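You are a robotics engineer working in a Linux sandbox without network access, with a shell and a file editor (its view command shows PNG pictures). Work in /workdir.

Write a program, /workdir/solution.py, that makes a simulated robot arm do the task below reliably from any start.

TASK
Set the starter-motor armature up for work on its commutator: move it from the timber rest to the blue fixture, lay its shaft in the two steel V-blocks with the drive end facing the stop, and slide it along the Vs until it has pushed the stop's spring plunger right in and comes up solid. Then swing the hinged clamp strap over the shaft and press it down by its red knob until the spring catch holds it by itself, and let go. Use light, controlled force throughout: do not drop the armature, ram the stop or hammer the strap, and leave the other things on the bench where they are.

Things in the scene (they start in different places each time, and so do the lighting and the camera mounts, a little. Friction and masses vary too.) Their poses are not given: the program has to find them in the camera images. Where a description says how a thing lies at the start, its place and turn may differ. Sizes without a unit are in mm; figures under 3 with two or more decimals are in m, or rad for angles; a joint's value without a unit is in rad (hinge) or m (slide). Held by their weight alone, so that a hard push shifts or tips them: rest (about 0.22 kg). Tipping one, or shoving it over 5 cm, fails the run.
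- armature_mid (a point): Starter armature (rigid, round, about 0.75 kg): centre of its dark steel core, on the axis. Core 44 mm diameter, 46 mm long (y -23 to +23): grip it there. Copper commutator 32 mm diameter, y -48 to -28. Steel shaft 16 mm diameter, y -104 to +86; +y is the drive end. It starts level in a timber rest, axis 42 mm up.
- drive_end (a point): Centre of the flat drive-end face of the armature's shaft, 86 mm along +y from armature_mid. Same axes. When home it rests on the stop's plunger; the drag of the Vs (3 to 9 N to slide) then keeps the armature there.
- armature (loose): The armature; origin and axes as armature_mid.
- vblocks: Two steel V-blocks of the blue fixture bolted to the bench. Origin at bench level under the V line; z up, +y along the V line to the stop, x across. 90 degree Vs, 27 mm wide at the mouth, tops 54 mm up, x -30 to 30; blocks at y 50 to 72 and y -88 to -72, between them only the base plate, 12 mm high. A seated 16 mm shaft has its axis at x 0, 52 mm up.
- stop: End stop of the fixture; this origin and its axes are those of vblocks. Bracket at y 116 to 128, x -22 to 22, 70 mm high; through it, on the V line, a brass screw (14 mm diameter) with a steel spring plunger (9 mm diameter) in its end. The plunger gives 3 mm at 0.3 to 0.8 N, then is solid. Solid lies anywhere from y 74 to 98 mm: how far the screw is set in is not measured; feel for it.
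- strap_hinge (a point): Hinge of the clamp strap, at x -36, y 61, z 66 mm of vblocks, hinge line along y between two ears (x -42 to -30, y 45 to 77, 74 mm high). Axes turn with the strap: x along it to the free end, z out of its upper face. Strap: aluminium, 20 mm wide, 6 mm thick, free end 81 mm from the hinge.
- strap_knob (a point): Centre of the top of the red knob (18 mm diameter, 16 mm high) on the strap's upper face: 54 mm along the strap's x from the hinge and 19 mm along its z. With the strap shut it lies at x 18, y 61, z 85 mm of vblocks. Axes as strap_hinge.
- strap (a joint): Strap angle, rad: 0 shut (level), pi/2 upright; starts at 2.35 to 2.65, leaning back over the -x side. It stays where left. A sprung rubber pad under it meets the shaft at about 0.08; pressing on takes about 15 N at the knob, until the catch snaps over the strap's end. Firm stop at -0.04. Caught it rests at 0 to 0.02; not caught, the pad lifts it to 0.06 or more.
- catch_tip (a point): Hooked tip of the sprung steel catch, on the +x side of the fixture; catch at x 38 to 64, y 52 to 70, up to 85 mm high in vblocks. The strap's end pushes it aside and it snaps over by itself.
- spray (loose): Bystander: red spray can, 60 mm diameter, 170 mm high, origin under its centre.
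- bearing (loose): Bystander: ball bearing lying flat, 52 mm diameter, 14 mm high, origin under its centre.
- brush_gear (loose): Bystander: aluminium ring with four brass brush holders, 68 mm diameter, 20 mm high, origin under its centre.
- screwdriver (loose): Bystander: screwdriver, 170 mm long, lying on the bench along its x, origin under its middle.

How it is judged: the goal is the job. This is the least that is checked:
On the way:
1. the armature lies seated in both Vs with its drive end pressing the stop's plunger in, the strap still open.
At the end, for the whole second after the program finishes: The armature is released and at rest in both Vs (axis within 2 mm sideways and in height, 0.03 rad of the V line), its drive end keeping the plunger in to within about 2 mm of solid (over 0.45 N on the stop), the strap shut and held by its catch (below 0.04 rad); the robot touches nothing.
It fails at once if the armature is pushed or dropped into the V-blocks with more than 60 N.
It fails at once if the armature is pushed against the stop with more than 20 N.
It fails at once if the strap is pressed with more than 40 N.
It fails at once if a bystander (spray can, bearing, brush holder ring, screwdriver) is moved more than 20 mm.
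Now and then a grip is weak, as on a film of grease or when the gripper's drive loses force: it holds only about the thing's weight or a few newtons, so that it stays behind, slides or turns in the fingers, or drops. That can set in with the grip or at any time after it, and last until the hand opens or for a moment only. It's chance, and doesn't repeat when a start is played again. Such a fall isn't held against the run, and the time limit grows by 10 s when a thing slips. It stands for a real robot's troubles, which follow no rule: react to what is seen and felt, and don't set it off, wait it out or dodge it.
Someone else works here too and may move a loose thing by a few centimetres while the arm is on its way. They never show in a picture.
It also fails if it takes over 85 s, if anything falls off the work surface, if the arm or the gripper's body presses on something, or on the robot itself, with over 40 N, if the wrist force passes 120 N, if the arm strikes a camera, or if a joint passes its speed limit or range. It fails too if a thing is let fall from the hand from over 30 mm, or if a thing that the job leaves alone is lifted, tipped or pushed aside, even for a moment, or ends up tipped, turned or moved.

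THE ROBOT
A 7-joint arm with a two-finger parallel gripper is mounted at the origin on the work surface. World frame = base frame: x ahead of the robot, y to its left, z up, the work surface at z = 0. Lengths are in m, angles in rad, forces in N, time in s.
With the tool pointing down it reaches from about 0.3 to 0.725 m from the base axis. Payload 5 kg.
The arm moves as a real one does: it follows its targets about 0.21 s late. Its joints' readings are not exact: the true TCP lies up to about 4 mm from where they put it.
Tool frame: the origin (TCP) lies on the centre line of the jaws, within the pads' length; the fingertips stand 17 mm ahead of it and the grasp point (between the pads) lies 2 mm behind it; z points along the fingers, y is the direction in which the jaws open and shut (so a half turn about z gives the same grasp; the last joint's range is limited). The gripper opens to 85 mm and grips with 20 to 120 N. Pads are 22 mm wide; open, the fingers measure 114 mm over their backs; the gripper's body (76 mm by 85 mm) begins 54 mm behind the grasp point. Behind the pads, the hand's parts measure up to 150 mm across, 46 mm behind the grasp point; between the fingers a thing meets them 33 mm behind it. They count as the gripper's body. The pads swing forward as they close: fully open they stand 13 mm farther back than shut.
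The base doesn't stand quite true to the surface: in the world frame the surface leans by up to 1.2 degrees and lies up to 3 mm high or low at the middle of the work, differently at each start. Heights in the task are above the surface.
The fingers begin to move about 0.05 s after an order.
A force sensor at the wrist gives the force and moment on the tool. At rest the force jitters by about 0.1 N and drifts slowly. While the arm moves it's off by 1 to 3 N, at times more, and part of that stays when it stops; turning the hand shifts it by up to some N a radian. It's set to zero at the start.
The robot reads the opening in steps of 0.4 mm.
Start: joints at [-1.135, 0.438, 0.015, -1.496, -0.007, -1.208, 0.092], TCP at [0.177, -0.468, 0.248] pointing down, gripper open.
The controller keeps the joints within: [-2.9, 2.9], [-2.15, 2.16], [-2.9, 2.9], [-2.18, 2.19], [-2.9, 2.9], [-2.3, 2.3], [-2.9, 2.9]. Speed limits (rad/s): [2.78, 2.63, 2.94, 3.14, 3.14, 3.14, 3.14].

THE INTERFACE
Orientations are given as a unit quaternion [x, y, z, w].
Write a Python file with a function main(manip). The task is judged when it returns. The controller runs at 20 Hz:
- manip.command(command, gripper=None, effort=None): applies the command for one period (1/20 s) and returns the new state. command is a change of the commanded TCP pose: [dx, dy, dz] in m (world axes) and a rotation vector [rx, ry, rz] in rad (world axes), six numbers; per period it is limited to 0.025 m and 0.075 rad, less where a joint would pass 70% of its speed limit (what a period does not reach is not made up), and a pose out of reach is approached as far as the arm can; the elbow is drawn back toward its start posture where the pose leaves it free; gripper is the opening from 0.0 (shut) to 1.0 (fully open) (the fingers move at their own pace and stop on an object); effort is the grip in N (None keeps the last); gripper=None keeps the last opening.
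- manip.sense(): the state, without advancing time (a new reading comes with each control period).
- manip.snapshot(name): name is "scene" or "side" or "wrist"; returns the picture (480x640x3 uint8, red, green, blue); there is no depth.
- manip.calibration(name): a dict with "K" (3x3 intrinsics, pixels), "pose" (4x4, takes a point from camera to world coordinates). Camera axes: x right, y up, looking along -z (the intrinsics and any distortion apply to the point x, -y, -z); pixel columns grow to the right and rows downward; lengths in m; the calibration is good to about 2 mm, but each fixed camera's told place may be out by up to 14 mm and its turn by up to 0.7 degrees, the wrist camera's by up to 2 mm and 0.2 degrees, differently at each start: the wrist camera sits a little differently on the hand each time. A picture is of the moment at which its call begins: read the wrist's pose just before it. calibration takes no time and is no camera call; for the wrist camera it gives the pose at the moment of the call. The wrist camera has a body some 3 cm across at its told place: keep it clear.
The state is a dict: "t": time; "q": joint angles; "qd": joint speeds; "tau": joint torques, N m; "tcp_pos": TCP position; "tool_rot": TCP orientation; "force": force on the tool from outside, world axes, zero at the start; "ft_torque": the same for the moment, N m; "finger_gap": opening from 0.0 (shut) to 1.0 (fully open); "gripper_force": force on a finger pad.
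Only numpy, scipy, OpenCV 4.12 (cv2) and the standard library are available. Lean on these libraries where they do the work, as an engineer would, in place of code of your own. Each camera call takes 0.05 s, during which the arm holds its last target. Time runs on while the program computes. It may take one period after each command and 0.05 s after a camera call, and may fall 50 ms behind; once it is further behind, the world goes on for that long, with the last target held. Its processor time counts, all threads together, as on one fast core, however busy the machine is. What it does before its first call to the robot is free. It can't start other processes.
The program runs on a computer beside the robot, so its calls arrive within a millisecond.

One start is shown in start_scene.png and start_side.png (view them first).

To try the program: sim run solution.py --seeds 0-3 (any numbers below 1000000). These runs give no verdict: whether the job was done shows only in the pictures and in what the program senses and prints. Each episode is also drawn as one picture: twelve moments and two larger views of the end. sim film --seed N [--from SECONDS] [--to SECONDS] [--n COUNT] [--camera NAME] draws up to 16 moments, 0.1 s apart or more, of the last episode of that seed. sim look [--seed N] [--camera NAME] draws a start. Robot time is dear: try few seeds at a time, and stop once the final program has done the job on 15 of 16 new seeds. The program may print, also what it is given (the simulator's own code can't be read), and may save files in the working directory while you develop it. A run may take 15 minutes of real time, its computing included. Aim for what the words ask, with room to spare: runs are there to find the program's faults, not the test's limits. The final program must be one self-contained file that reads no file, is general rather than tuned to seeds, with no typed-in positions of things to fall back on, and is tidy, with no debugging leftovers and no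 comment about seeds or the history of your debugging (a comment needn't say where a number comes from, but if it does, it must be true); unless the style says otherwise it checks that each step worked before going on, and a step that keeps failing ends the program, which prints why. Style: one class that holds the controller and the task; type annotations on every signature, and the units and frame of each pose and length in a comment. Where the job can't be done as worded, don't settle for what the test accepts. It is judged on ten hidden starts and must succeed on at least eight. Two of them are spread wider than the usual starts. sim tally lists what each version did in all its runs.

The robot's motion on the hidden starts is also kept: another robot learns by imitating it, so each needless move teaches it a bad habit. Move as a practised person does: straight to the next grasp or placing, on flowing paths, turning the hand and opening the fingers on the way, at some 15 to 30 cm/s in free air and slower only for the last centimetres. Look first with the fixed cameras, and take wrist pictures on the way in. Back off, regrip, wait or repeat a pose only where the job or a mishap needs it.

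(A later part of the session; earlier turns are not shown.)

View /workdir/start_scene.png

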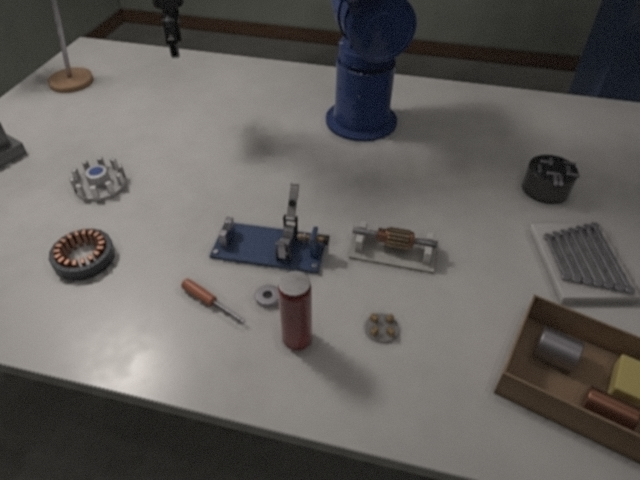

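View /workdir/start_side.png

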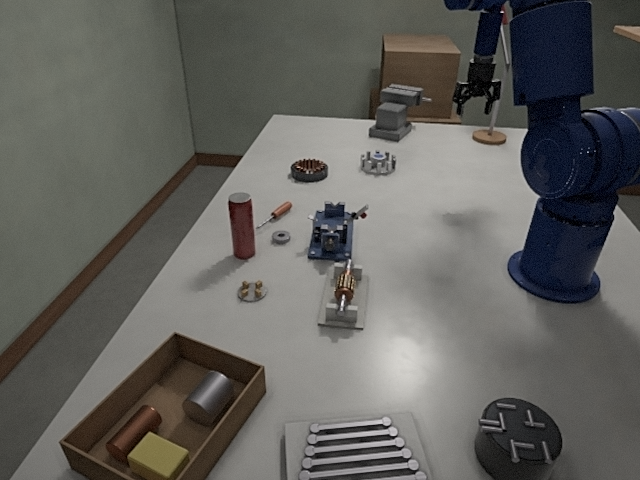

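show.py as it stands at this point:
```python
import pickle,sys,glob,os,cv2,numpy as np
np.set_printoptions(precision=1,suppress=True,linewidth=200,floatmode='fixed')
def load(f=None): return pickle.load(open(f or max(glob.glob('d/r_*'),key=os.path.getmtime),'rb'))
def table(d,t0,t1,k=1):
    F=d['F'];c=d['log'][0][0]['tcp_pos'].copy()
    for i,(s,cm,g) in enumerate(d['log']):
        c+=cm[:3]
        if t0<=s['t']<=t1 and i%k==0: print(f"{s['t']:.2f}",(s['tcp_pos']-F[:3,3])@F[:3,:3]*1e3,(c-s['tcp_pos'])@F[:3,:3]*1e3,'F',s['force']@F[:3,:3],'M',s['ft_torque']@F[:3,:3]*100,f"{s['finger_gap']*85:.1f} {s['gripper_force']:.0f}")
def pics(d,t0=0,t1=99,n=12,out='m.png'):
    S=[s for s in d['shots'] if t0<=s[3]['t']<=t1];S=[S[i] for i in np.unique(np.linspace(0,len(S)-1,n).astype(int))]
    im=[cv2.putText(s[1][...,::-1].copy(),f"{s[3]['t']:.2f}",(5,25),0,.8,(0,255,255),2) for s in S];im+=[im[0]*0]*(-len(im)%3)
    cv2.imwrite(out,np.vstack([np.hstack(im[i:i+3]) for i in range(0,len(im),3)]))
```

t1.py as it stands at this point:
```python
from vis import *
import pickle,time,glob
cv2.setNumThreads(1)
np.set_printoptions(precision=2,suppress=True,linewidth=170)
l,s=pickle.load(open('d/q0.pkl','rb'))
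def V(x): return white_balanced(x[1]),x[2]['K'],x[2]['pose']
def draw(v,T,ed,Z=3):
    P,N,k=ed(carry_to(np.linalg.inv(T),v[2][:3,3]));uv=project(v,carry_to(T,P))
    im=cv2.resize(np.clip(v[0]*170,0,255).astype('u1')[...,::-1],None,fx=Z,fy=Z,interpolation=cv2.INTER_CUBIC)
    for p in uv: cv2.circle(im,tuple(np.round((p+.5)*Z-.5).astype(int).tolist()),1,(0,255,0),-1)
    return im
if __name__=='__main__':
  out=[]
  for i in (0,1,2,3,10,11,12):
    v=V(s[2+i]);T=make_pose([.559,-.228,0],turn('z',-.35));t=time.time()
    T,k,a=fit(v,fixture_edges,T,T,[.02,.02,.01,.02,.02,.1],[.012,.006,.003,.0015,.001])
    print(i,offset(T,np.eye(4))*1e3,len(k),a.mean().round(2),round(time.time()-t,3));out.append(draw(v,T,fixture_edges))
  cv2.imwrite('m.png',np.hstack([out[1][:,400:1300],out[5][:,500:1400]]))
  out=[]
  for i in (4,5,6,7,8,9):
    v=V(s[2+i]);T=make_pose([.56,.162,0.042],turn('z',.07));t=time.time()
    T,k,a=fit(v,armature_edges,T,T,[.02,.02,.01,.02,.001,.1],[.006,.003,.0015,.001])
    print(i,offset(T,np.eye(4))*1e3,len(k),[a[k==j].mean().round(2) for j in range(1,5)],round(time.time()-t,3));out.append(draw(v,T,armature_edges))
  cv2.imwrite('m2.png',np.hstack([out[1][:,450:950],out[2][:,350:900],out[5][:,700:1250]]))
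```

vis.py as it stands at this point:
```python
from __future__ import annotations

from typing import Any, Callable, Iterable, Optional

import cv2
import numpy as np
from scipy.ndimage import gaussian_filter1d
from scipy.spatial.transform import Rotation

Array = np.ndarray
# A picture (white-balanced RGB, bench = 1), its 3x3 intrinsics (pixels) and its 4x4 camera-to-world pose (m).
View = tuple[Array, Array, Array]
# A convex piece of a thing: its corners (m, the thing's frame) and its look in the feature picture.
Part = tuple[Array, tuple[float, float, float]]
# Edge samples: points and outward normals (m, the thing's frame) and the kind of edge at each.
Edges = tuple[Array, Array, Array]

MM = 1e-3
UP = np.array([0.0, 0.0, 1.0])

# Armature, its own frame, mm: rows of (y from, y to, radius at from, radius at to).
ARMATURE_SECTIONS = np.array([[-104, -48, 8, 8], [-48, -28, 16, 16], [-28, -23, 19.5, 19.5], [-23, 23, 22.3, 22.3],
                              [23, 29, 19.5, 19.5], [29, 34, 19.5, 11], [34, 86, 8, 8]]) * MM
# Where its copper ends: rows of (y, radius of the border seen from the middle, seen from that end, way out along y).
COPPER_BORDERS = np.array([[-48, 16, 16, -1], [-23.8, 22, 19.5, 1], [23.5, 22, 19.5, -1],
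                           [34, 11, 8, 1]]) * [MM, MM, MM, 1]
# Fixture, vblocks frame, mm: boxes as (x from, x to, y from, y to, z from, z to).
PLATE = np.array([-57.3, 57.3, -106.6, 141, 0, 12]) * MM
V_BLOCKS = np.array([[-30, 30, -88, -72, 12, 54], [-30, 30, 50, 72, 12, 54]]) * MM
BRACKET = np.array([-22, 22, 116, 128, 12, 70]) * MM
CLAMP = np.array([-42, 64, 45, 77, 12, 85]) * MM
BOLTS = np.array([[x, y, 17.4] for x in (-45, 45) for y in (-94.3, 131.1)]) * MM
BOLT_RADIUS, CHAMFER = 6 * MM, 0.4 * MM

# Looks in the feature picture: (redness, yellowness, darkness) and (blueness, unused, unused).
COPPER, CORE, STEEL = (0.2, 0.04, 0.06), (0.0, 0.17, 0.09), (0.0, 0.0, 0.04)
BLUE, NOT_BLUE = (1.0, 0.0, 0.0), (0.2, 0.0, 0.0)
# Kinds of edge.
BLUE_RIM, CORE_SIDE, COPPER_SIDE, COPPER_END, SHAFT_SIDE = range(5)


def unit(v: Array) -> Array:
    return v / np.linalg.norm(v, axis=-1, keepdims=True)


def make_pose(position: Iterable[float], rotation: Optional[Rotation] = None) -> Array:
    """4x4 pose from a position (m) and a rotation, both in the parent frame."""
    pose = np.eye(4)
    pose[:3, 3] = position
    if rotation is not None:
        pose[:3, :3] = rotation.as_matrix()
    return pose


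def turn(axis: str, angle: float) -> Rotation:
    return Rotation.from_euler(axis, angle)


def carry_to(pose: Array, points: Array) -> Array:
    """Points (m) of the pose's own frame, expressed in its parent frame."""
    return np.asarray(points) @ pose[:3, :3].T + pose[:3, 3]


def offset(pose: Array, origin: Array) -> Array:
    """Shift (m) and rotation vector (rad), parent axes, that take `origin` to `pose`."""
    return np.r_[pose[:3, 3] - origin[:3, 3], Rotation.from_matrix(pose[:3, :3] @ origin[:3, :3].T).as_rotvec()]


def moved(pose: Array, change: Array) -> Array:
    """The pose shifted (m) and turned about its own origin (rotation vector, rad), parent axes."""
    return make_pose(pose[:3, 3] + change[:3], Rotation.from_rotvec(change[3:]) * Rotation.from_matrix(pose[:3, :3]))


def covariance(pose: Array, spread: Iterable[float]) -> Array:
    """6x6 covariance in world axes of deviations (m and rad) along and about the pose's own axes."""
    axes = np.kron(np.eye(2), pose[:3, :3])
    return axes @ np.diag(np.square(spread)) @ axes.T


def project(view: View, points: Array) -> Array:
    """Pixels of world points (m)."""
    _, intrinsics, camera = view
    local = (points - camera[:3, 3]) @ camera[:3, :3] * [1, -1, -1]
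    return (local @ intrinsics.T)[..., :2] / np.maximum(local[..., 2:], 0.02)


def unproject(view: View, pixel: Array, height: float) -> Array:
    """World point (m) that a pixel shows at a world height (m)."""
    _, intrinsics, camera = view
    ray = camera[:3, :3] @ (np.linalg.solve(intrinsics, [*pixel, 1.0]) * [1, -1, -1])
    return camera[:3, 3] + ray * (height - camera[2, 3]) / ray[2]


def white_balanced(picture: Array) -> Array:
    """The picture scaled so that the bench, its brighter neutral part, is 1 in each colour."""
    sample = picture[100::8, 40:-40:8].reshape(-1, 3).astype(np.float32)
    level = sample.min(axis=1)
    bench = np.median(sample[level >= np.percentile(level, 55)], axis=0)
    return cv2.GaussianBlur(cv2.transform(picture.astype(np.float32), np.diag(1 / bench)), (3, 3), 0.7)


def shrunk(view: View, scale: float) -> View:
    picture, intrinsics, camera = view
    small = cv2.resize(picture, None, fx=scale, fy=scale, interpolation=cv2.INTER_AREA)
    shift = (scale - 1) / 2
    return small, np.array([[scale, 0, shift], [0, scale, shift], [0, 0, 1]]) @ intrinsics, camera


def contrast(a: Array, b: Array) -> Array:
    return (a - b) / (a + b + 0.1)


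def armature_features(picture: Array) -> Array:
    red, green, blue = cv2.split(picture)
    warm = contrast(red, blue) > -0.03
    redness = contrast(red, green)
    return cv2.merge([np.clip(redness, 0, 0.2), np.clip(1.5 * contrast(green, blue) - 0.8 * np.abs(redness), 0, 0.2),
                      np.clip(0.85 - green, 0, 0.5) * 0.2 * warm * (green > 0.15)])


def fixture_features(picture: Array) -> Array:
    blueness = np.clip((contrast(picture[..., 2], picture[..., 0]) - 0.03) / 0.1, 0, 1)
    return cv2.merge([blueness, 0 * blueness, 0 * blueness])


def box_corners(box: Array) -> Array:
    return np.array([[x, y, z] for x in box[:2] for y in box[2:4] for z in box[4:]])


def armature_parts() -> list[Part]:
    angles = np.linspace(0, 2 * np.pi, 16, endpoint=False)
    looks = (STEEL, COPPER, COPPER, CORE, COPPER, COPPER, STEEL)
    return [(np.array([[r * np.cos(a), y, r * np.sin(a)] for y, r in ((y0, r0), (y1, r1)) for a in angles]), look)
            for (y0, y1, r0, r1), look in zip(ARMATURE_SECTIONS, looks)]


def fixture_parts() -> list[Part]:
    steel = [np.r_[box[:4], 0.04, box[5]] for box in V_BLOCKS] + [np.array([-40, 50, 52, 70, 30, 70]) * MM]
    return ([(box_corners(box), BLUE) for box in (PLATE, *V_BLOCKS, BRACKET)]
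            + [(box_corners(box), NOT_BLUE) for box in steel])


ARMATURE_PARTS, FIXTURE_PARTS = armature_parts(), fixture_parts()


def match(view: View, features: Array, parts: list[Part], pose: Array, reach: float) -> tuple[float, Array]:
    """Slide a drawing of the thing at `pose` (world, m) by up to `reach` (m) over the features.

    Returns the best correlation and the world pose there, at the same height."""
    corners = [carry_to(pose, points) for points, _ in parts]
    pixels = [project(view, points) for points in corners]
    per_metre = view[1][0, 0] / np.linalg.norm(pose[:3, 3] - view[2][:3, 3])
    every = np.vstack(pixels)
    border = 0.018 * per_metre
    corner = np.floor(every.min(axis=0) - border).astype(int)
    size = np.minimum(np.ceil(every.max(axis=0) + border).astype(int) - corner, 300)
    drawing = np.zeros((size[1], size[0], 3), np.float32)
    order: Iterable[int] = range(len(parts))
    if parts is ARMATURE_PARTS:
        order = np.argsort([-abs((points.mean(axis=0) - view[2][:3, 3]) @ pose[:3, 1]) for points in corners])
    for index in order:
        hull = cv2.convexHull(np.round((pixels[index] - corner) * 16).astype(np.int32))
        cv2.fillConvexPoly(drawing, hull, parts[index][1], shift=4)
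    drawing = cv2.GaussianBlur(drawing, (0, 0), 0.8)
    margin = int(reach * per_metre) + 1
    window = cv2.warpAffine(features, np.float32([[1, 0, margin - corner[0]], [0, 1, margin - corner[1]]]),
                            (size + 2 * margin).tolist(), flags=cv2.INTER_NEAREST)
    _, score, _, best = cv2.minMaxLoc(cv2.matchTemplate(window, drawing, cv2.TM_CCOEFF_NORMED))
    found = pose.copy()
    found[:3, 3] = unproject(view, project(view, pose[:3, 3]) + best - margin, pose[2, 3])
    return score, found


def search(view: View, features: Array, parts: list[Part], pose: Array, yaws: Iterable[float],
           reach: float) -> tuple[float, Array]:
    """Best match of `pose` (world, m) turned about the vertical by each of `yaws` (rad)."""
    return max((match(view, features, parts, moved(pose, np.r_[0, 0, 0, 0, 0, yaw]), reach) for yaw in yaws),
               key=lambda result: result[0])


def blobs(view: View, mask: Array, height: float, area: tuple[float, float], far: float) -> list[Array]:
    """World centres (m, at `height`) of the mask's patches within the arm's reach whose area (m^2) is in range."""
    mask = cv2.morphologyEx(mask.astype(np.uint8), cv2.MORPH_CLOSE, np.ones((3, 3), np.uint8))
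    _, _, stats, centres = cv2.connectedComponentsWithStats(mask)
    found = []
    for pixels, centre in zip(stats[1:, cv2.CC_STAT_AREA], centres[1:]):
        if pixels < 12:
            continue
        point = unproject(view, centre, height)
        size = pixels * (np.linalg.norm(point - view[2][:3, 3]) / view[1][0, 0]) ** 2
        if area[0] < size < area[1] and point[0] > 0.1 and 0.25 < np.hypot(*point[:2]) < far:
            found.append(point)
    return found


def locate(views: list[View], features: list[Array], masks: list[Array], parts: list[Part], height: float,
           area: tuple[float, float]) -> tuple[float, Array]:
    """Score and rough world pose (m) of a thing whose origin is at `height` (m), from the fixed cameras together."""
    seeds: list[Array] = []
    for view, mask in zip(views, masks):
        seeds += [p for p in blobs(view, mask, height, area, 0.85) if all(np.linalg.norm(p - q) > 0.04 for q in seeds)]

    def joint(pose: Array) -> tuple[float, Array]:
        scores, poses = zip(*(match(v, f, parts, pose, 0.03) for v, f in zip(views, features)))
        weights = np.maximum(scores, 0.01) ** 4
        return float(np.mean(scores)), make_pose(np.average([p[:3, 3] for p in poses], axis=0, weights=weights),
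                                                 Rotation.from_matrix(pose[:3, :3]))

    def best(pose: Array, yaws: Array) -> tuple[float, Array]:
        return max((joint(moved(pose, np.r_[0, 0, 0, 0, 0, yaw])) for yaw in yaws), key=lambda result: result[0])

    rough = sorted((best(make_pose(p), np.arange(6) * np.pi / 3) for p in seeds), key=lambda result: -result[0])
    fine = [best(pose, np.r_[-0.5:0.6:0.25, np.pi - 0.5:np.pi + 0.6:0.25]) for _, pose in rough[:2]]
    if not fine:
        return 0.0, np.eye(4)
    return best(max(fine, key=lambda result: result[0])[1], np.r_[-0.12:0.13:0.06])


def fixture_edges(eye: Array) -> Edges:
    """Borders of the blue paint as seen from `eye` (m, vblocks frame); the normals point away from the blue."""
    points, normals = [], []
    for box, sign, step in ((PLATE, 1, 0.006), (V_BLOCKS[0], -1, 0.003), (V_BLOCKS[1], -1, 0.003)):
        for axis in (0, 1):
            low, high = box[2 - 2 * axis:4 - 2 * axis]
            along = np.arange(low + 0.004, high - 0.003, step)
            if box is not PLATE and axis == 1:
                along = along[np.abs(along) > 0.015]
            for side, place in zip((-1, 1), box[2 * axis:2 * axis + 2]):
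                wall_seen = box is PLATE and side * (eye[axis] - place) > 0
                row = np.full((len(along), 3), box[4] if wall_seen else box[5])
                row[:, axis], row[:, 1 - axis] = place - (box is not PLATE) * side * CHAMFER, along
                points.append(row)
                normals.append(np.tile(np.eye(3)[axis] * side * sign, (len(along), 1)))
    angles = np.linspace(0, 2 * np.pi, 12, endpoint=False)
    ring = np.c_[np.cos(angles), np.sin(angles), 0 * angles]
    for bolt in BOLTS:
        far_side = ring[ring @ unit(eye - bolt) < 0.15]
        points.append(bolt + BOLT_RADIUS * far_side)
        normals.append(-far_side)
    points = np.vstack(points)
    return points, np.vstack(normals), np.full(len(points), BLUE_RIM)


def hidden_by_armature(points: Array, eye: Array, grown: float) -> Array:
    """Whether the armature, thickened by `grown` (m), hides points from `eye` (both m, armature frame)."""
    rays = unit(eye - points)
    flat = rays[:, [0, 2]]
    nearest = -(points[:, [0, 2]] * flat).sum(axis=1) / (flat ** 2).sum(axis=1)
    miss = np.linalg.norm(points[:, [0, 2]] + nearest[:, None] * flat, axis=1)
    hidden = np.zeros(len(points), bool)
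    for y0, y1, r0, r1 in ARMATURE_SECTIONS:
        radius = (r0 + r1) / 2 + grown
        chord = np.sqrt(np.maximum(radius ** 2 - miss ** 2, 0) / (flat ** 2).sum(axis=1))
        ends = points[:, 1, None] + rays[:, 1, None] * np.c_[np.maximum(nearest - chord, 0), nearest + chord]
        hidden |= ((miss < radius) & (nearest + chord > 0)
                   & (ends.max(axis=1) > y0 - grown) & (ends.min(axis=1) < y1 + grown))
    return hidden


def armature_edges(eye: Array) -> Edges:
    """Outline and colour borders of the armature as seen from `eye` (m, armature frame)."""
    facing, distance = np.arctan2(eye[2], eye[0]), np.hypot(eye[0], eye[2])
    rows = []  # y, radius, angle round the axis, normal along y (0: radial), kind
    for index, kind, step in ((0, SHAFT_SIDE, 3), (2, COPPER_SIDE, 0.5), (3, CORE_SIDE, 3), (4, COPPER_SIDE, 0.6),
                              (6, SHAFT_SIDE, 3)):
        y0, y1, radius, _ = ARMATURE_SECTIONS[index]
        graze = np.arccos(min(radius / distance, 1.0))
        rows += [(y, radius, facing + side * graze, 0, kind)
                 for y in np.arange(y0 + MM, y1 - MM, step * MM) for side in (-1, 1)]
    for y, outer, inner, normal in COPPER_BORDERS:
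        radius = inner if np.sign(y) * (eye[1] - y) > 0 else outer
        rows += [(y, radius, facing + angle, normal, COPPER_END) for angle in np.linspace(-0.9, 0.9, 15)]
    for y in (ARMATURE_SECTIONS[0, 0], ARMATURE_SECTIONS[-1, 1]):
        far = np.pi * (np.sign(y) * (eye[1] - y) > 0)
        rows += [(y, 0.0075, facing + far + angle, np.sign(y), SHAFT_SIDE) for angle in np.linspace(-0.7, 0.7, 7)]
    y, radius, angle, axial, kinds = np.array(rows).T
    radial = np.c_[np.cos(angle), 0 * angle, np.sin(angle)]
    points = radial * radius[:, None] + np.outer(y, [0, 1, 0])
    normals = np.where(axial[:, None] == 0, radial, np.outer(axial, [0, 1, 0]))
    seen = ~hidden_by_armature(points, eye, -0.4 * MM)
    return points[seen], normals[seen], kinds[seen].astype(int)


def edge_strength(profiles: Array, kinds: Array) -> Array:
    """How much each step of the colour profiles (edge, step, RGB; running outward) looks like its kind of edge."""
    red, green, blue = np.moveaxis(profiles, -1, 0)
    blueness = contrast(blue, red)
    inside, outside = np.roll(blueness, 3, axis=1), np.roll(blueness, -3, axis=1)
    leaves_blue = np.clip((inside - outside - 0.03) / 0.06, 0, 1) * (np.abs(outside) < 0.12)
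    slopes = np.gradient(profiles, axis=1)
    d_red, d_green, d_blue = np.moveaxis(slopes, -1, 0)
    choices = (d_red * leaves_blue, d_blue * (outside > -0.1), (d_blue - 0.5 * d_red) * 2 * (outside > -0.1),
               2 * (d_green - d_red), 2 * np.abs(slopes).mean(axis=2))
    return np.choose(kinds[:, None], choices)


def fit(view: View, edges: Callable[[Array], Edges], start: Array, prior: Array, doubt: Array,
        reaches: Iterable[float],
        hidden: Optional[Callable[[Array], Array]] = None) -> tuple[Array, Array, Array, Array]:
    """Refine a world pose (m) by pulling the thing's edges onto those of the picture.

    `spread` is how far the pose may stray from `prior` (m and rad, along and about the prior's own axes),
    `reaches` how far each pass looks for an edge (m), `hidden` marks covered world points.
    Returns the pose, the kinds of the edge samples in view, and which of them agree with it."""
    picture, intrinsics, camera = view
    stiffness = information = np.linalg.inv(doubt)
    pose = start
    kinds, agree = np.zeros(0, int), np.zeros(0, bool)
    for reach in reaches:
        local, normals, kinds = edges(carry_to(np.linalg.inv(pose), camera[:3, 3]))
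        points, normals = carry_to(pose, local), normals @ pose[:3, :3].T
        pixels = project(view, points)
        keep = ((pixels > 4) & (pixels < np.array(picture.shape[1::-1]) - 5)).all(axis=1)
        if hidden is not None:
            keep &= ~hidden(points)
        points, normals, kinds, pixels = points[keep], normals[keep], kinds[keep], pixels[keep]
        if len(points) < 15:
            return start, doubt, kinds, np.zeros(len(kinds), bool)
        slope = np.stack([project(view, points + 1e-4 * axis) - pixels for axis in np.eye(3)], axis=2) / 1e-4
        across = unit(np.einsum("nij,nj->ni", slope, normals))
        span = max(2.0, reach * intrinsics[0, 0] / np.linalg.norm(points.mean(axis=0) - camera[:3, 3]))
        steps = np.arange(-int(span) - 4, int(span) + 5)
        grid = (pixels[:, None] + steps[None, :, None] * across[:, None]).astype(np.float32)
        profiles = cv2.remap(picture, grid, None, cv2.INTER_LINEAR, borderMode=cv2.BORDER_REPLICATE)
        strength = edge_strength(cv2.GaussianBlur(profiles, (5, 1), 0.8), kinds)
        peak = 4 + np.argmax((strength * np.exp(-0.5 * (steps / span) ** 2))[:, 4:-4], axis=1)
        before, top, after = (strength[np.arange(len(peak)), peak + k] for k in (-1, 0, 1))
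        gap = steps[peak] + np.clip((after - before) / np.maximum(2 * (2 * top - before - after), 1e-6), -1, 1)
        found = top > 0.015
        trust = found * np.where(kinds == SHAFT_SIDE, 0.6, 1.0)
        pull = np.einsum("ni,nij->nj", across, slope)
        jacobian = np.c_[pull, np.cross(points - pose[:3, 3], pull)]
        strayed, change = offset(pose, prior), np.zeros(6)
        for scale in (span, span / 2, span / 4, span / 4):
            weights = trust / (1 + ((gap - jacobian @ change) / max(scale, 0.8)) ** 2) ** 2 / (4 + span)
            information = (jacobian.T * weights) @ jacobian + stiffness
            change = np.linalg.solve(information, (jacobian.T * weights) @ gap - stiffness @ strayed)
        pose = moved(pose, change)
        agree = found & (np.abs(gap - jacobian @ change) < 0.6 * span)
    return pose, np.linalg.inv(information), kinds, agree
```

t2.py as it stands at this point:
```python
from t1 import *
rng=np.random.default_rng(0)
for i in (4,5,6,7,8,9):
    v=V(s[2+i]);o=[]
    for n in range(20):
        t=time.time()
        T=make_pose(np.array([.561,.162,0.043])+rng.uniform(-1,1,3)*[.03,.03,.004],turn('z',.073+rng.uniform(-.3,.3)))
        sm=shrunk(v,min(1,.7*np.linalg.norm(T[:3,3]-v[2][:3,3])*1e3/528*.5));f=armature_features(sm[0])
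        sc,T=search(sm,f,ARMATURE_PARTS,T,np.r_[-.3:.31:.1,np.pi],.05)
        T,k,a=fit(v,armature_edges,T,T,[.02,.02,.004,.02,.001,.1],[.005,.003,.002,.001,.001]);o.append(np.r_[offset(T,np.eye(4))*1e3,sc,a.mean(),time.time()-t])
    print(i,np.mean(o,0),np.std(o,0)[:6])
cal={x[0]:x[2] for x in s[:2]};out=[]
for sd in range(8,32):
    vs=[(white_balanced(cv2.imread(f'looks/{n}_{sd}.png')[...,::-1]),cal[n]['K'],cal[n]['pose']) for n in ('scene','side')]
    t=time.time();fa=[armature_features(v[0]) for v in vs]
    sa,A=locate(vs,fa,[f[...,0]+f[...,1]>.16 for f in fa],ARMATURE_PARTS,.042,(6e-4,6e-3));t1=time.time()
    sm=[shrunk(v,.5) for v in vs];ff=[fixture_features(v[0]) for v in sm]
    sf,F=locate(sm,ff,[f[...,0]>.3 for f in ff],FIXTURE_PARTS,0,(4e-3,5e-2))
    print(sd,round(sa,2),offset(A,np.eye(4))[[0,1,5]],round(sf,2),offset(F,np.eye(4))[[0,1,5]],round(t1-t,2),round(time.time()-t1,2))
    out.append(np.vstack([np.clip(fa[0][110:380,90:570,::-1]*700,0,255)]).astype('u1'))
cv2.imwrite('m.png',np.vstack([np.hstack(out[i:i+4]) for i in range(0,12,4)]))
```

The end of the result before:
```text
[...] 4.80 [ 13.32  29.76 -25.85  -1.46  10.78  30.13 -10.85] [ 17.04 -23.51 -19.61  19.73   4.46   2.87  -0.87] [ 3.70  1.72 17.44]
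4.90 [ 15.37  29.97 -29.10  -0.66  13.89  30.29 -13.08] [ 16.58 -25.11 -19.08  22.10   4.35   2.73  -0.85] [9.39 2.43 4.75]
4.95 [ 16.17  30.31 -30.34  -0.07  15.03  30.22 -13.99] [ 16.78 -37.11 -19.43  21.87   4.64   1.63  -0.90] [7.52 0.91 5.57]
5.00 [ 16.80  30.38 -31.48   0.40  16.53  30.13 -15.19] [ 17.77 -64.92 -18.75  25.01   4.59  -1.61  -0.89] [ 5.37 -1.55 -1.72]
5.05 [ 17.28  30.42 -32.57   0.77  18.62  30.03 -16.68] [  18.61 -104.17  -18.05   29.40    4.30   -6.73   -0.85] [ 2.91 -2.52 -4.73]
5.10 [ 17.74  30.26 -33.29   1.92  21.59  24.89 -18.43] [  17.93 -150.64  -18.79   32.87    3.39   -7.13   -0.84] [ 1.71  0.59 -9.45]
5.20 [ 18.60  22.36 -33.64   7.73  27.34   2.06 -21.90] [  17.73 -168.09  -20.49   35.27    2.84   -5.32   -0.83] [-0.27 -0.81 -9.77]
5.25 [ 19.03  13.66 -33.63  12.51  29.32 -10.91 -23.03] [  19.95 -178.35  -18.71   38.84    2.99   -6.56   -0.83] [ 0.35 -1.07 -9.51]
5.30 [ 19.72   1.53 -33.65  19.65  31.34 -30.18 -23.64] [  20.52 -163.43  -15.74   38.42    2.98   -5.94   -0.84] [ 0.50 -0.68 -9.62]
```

```bash
cd /workdir; python3 - <<'E'
t=open('vis.py').read()
t=t.replace("[[-48, 16, 16, -1], [-23.8","[[-23.8").replace("-1],\n                           [34, 11, 8, 1]]","-1], [34, 11, 8, 1]]")
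t=t.replace("    for y in (ARMATURE_SECTIONS[0, 0]","""    y, _, radius, _ = ARMATURE_SECTIONS[1]
    rim = np.linspace(1.3, 2.4, 8) if eye[1] < y - 0.1 * distance else np.linspace(0.06, 0.9, 8)
    rows += [(y, radius, facing + side * angle, -1, COPPER_END) for angle in rim for side in (-1, 1)]
    for y in (ARMATURE_SECTIONS[0, 0]""")
t=t.replace("2 * (d_green - d_red), np","-1.5 * np.gradient(contrast(red, green), axis=1), np").replace("2 * (d_green - d_red), 2 *","-1.5 * np.gradient(contrast(red, green), axis=1), 2 *").replace("d_red, d_green, d_blue =","d_red, _, d_blue =")
open('vis.py','w').write(t)
E
grep -n "COPPER_BORDERS =\|choices =" -A1 vis.py; cat vis.py ctl.py > lib.py; cat > t5.py <<'E'
from lib import *
from show import load
from t1 import V,draw
d=load('d/k0.pkl');S=[x for x in d['shots'] if 4.7<x[3]['t']<10.6];out=[]
j=ArmatureJob.__new__(ArmatureJob);H=S[1][4];rng=np.random.default_rng(0)
def patch(v,T):
    px=project(v,carry_to(T,[[x,y,.012] for x in(-.014,.014) for y in(-.05,-.012)]));a=px.min(0).astype(int);b=px.max(0).astype(int)
    return a,b
ref=None
for x in S:
    v=V(x);j.state=x[3];j.seen_from=j.tool()
    p,sh=j.fit_in_hand(v,[H],[.0005,.01,.005,.08,.001,.004])
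    Hs=H@make_pose([0,rng.uniform(-.008,.008),rng.uniform(0,.012)],turn('x',rng.uniform(-.25,.25)))
    p2,sh2=j.fit_in_hand(v,[Hs@make_pose([0,y,z],turn('x',s)) for y,z,s in SLIP_GUESSES],[.0005,.02,.01,.3,.001,.004])
    g=np.log(v[0][...,0]+.1);g=cv2.GaussianBlur(g,(0,0),1)-cv2.GaussianBlur(g,(0,0),5)
    a,b=patch(v,j.seen_from@H)
    if ref is None: ref=g[a[1]:b[1],a[0]:b[0]];a0,b0=a,b
    r=cv2.minMaxLoc(cv2.matchTemplate(g[a0[1]-10:b0[1]+10,a0[0]-10:b0[0]+10],ref,cv2.TM_CCOEFF_NORMED))
    print(x[3]['t'].__round__(2),round(sh,2),offset(np.linalg.inv(H)@p,np.eye(4))*1e3,round(sh2,2),offset(np.linalg.inv(H)@p2,np.eye(4))[1:4]*1e3,round(r[1],2),r[3])
    out.append(draw(v,j.seen_from@p,armature_edges,2)[:,200:800])
cv2.imwrite('m.png',np.hstack(out[::5]))
E
python3 t5.py; sed -i 's/T,k,a=fit(v,armature_edges,T,T,\[.02,.02,.004,.02,.001,.1\]/T,_,k,a=fit(v,armature_edges,T,T,covariance(T,[.02,.02,.004,.02,.001,.1])/; /^cal=/,$d' t2.py; python3 t2.py
```

View /workdir/m.png

```text
25:COPPER_BORDERS = np.array([[-23.8, 22, 19.5, 1], [23.5, 22, 19.5, -1], [34, 11, 8, 1]]) * [MM, MM, MM, 1]
26-# Fixture, vblocks frame, mm: boxes as (x from, x to, y from, y to, z from, z to).
--
294:    choices = (d_red * leaves_blue, d_blue * (outside > -0.1), (d_blue - 0.5 * d_red) * 2 * (outside > -0.1),
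295-               -1.5 * np.gradient(contrast(red, green), axis=1), 2 * np.abs(slopes).mean(axis=2))
4.8 0.51 [-0.01  1.18 -0.43 -9.63  0.00 -0.10] 0.59 [-5.17 -1.02 -0.48] 1.0 (10, 10)
5.1 0.51 [-0.03  1.13 -0.50 -8.93  0.00 -0.23] 0.6 [ 0.23  4.19 49.57] 0.97 (10, 9)
5.4 0.51 [-0.04  1.27 -0.37 -5.81  0.00 -0.25] 0.53 [ 0.50  3.84 43.41] 0.96 (10, 9)
5.7 0.49 [0.13 0.67 1.45 0.62 0.00 0.43] 0.56 [  14.31    1.65 -246.09] 0.94 (10, 10)
6.0 0.54 [-0.09  1.18 -0.06 -4.64  0.01 -0.58] 0.56 [-3.63 -0.21 65.56] 0.93 (10, 9)
6.3 0.44 [-0.11  1.42 -1.08 -9.52  0.01 -0.53] 0.61 [-4.46 -1.02 24.39] 0.93 (10, 9)
6.6 0.54 [-0.05  1.35 -0.44 -8.12  0.00 -0.30] 0.6 [  1.48  -1.12 -15.73] 0.91 (10, 10)
6.9 0.51 [-0.04  1.21  0.14 -0.07  0.00 -0.29] 0.58 [ -1.30  11.56 123.58] 0.9 (10, 10)
7.2 0.53 [ -0.12   0.45   0.59 -14.44   0.00  -0.71] 0.54 [-1.27  9.82 89.72] 0.89 (10, 9)
7.5 0.45 [ -0.14   0.33   1.10 -16.73   0.00  -0.82] 0.62 [  2.11  16.29 335.16] 0.89 (10, 10)
7.8 0.49 [ -0.11   0.92  -0.72 -20.81  -0.00  -0.44] 0.55 [ -1.32  11.06 112.22] 0.9 (10, 9)
9.05 0.64 [ -0.14   1.21  -2.32 -36.18   0.00  -0.26] 0.64 [  1.23  -2.81 -46.05] 0.88 (10, 9)
9.7 0.63 [ -0.08   1.48  -2.72 -32.44   0.00   0.08] 0.61 [ 0.63 -1.80 -2.57] 0.89 (10, 9)
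10.3 0.71 [ -0.08   1.24  -2.65 -38.34   0.00   0.23] 0.67 [  1.20  -3.02 -50.90] 0.9 (10, 8)
4 [561.81 163.07  42.81   1.58   0.06  82.73   0.77   0.64   0.02] [ 0.25  0.23  1.22  1.33  0.06 15.62]
5 [561.22 163.61  43.6   -1.62  -0.06  76.18   0.75   0.59   0.02] [ 0.38  0.36  1.53  1.87  0.08 20.26]
6 [560.8  163.48  43.97  -1.18  -0.06  82.73   0.73   0.61   0.02] [ 0.49  0.36  1.32  1.33  0.09 34.87]
7 [558.99 162.66  42.82   1.03   0.04  79.48   0.77   0.68   0.02] [0.19 0.07 1.   0.58 0.02 0.43]
8 [559.98 160.51  42.47   1.46   0.07  79.92   0.79   0.71   0.02] [ 0.02  0.34  1.15  1.62  0.08 10.83]
9 [560.72 159.73  41.77   9.17   0.39  83.53   0.75   0.67   0.02] [ 0.18  0.33  0.64  3.75  0.2  18.72]
```

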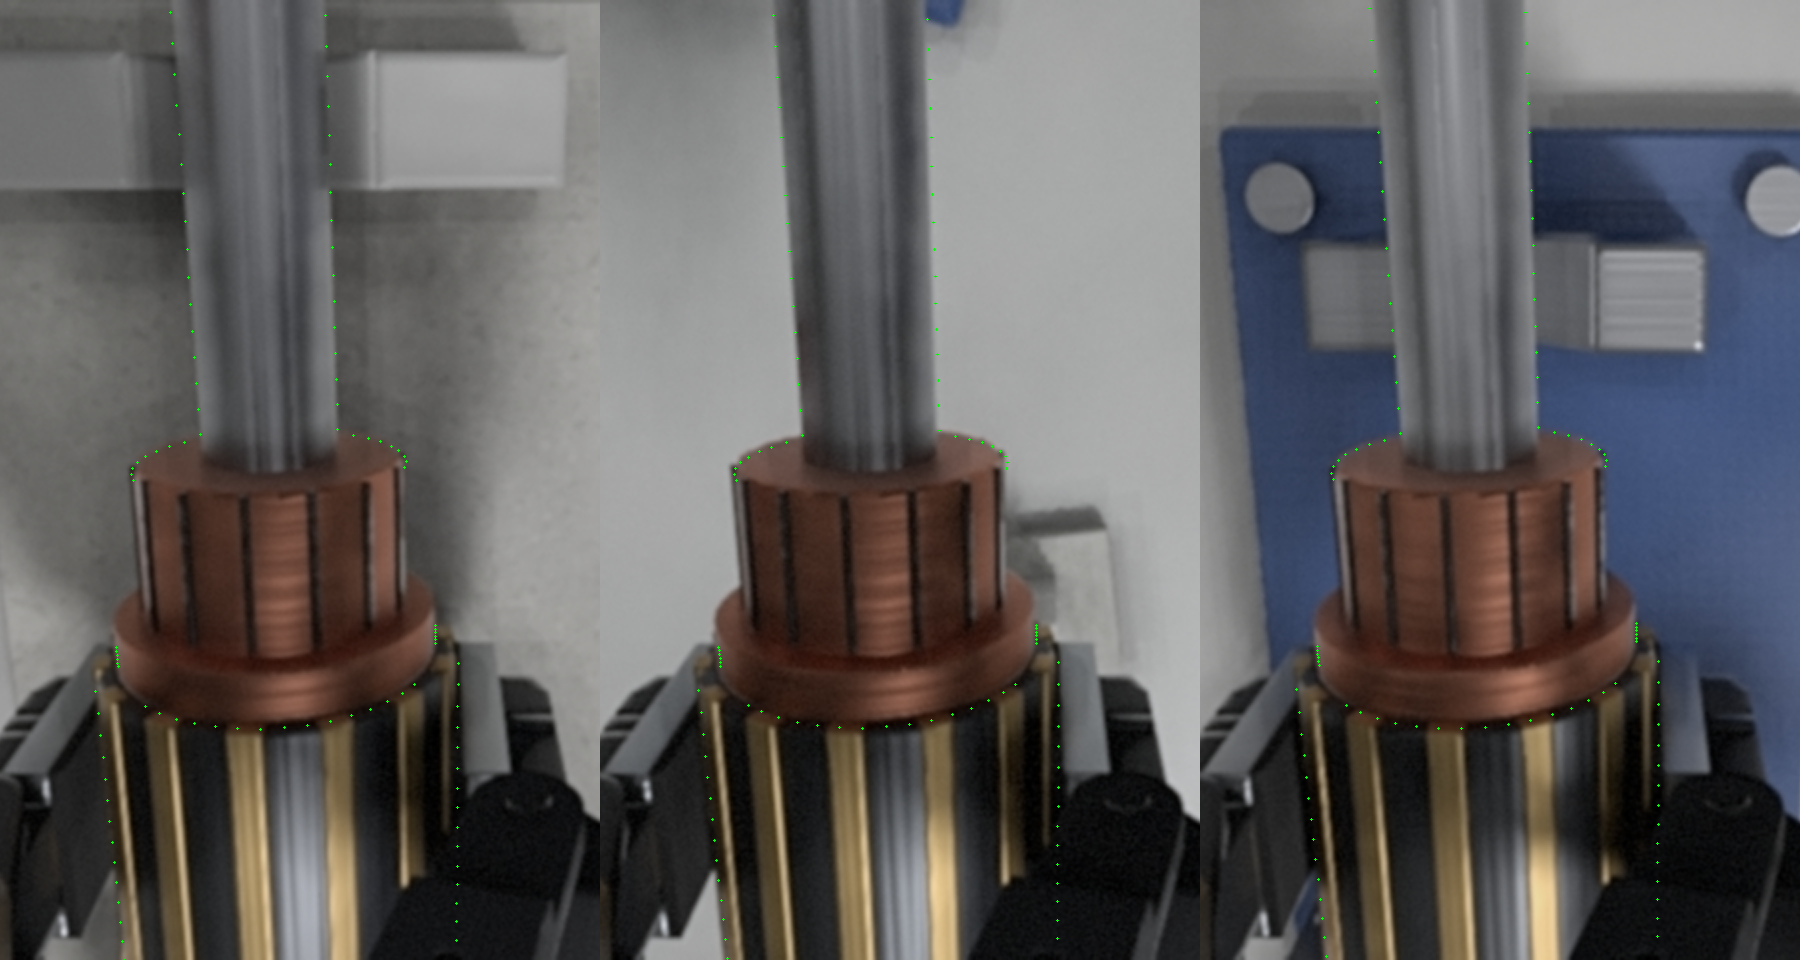

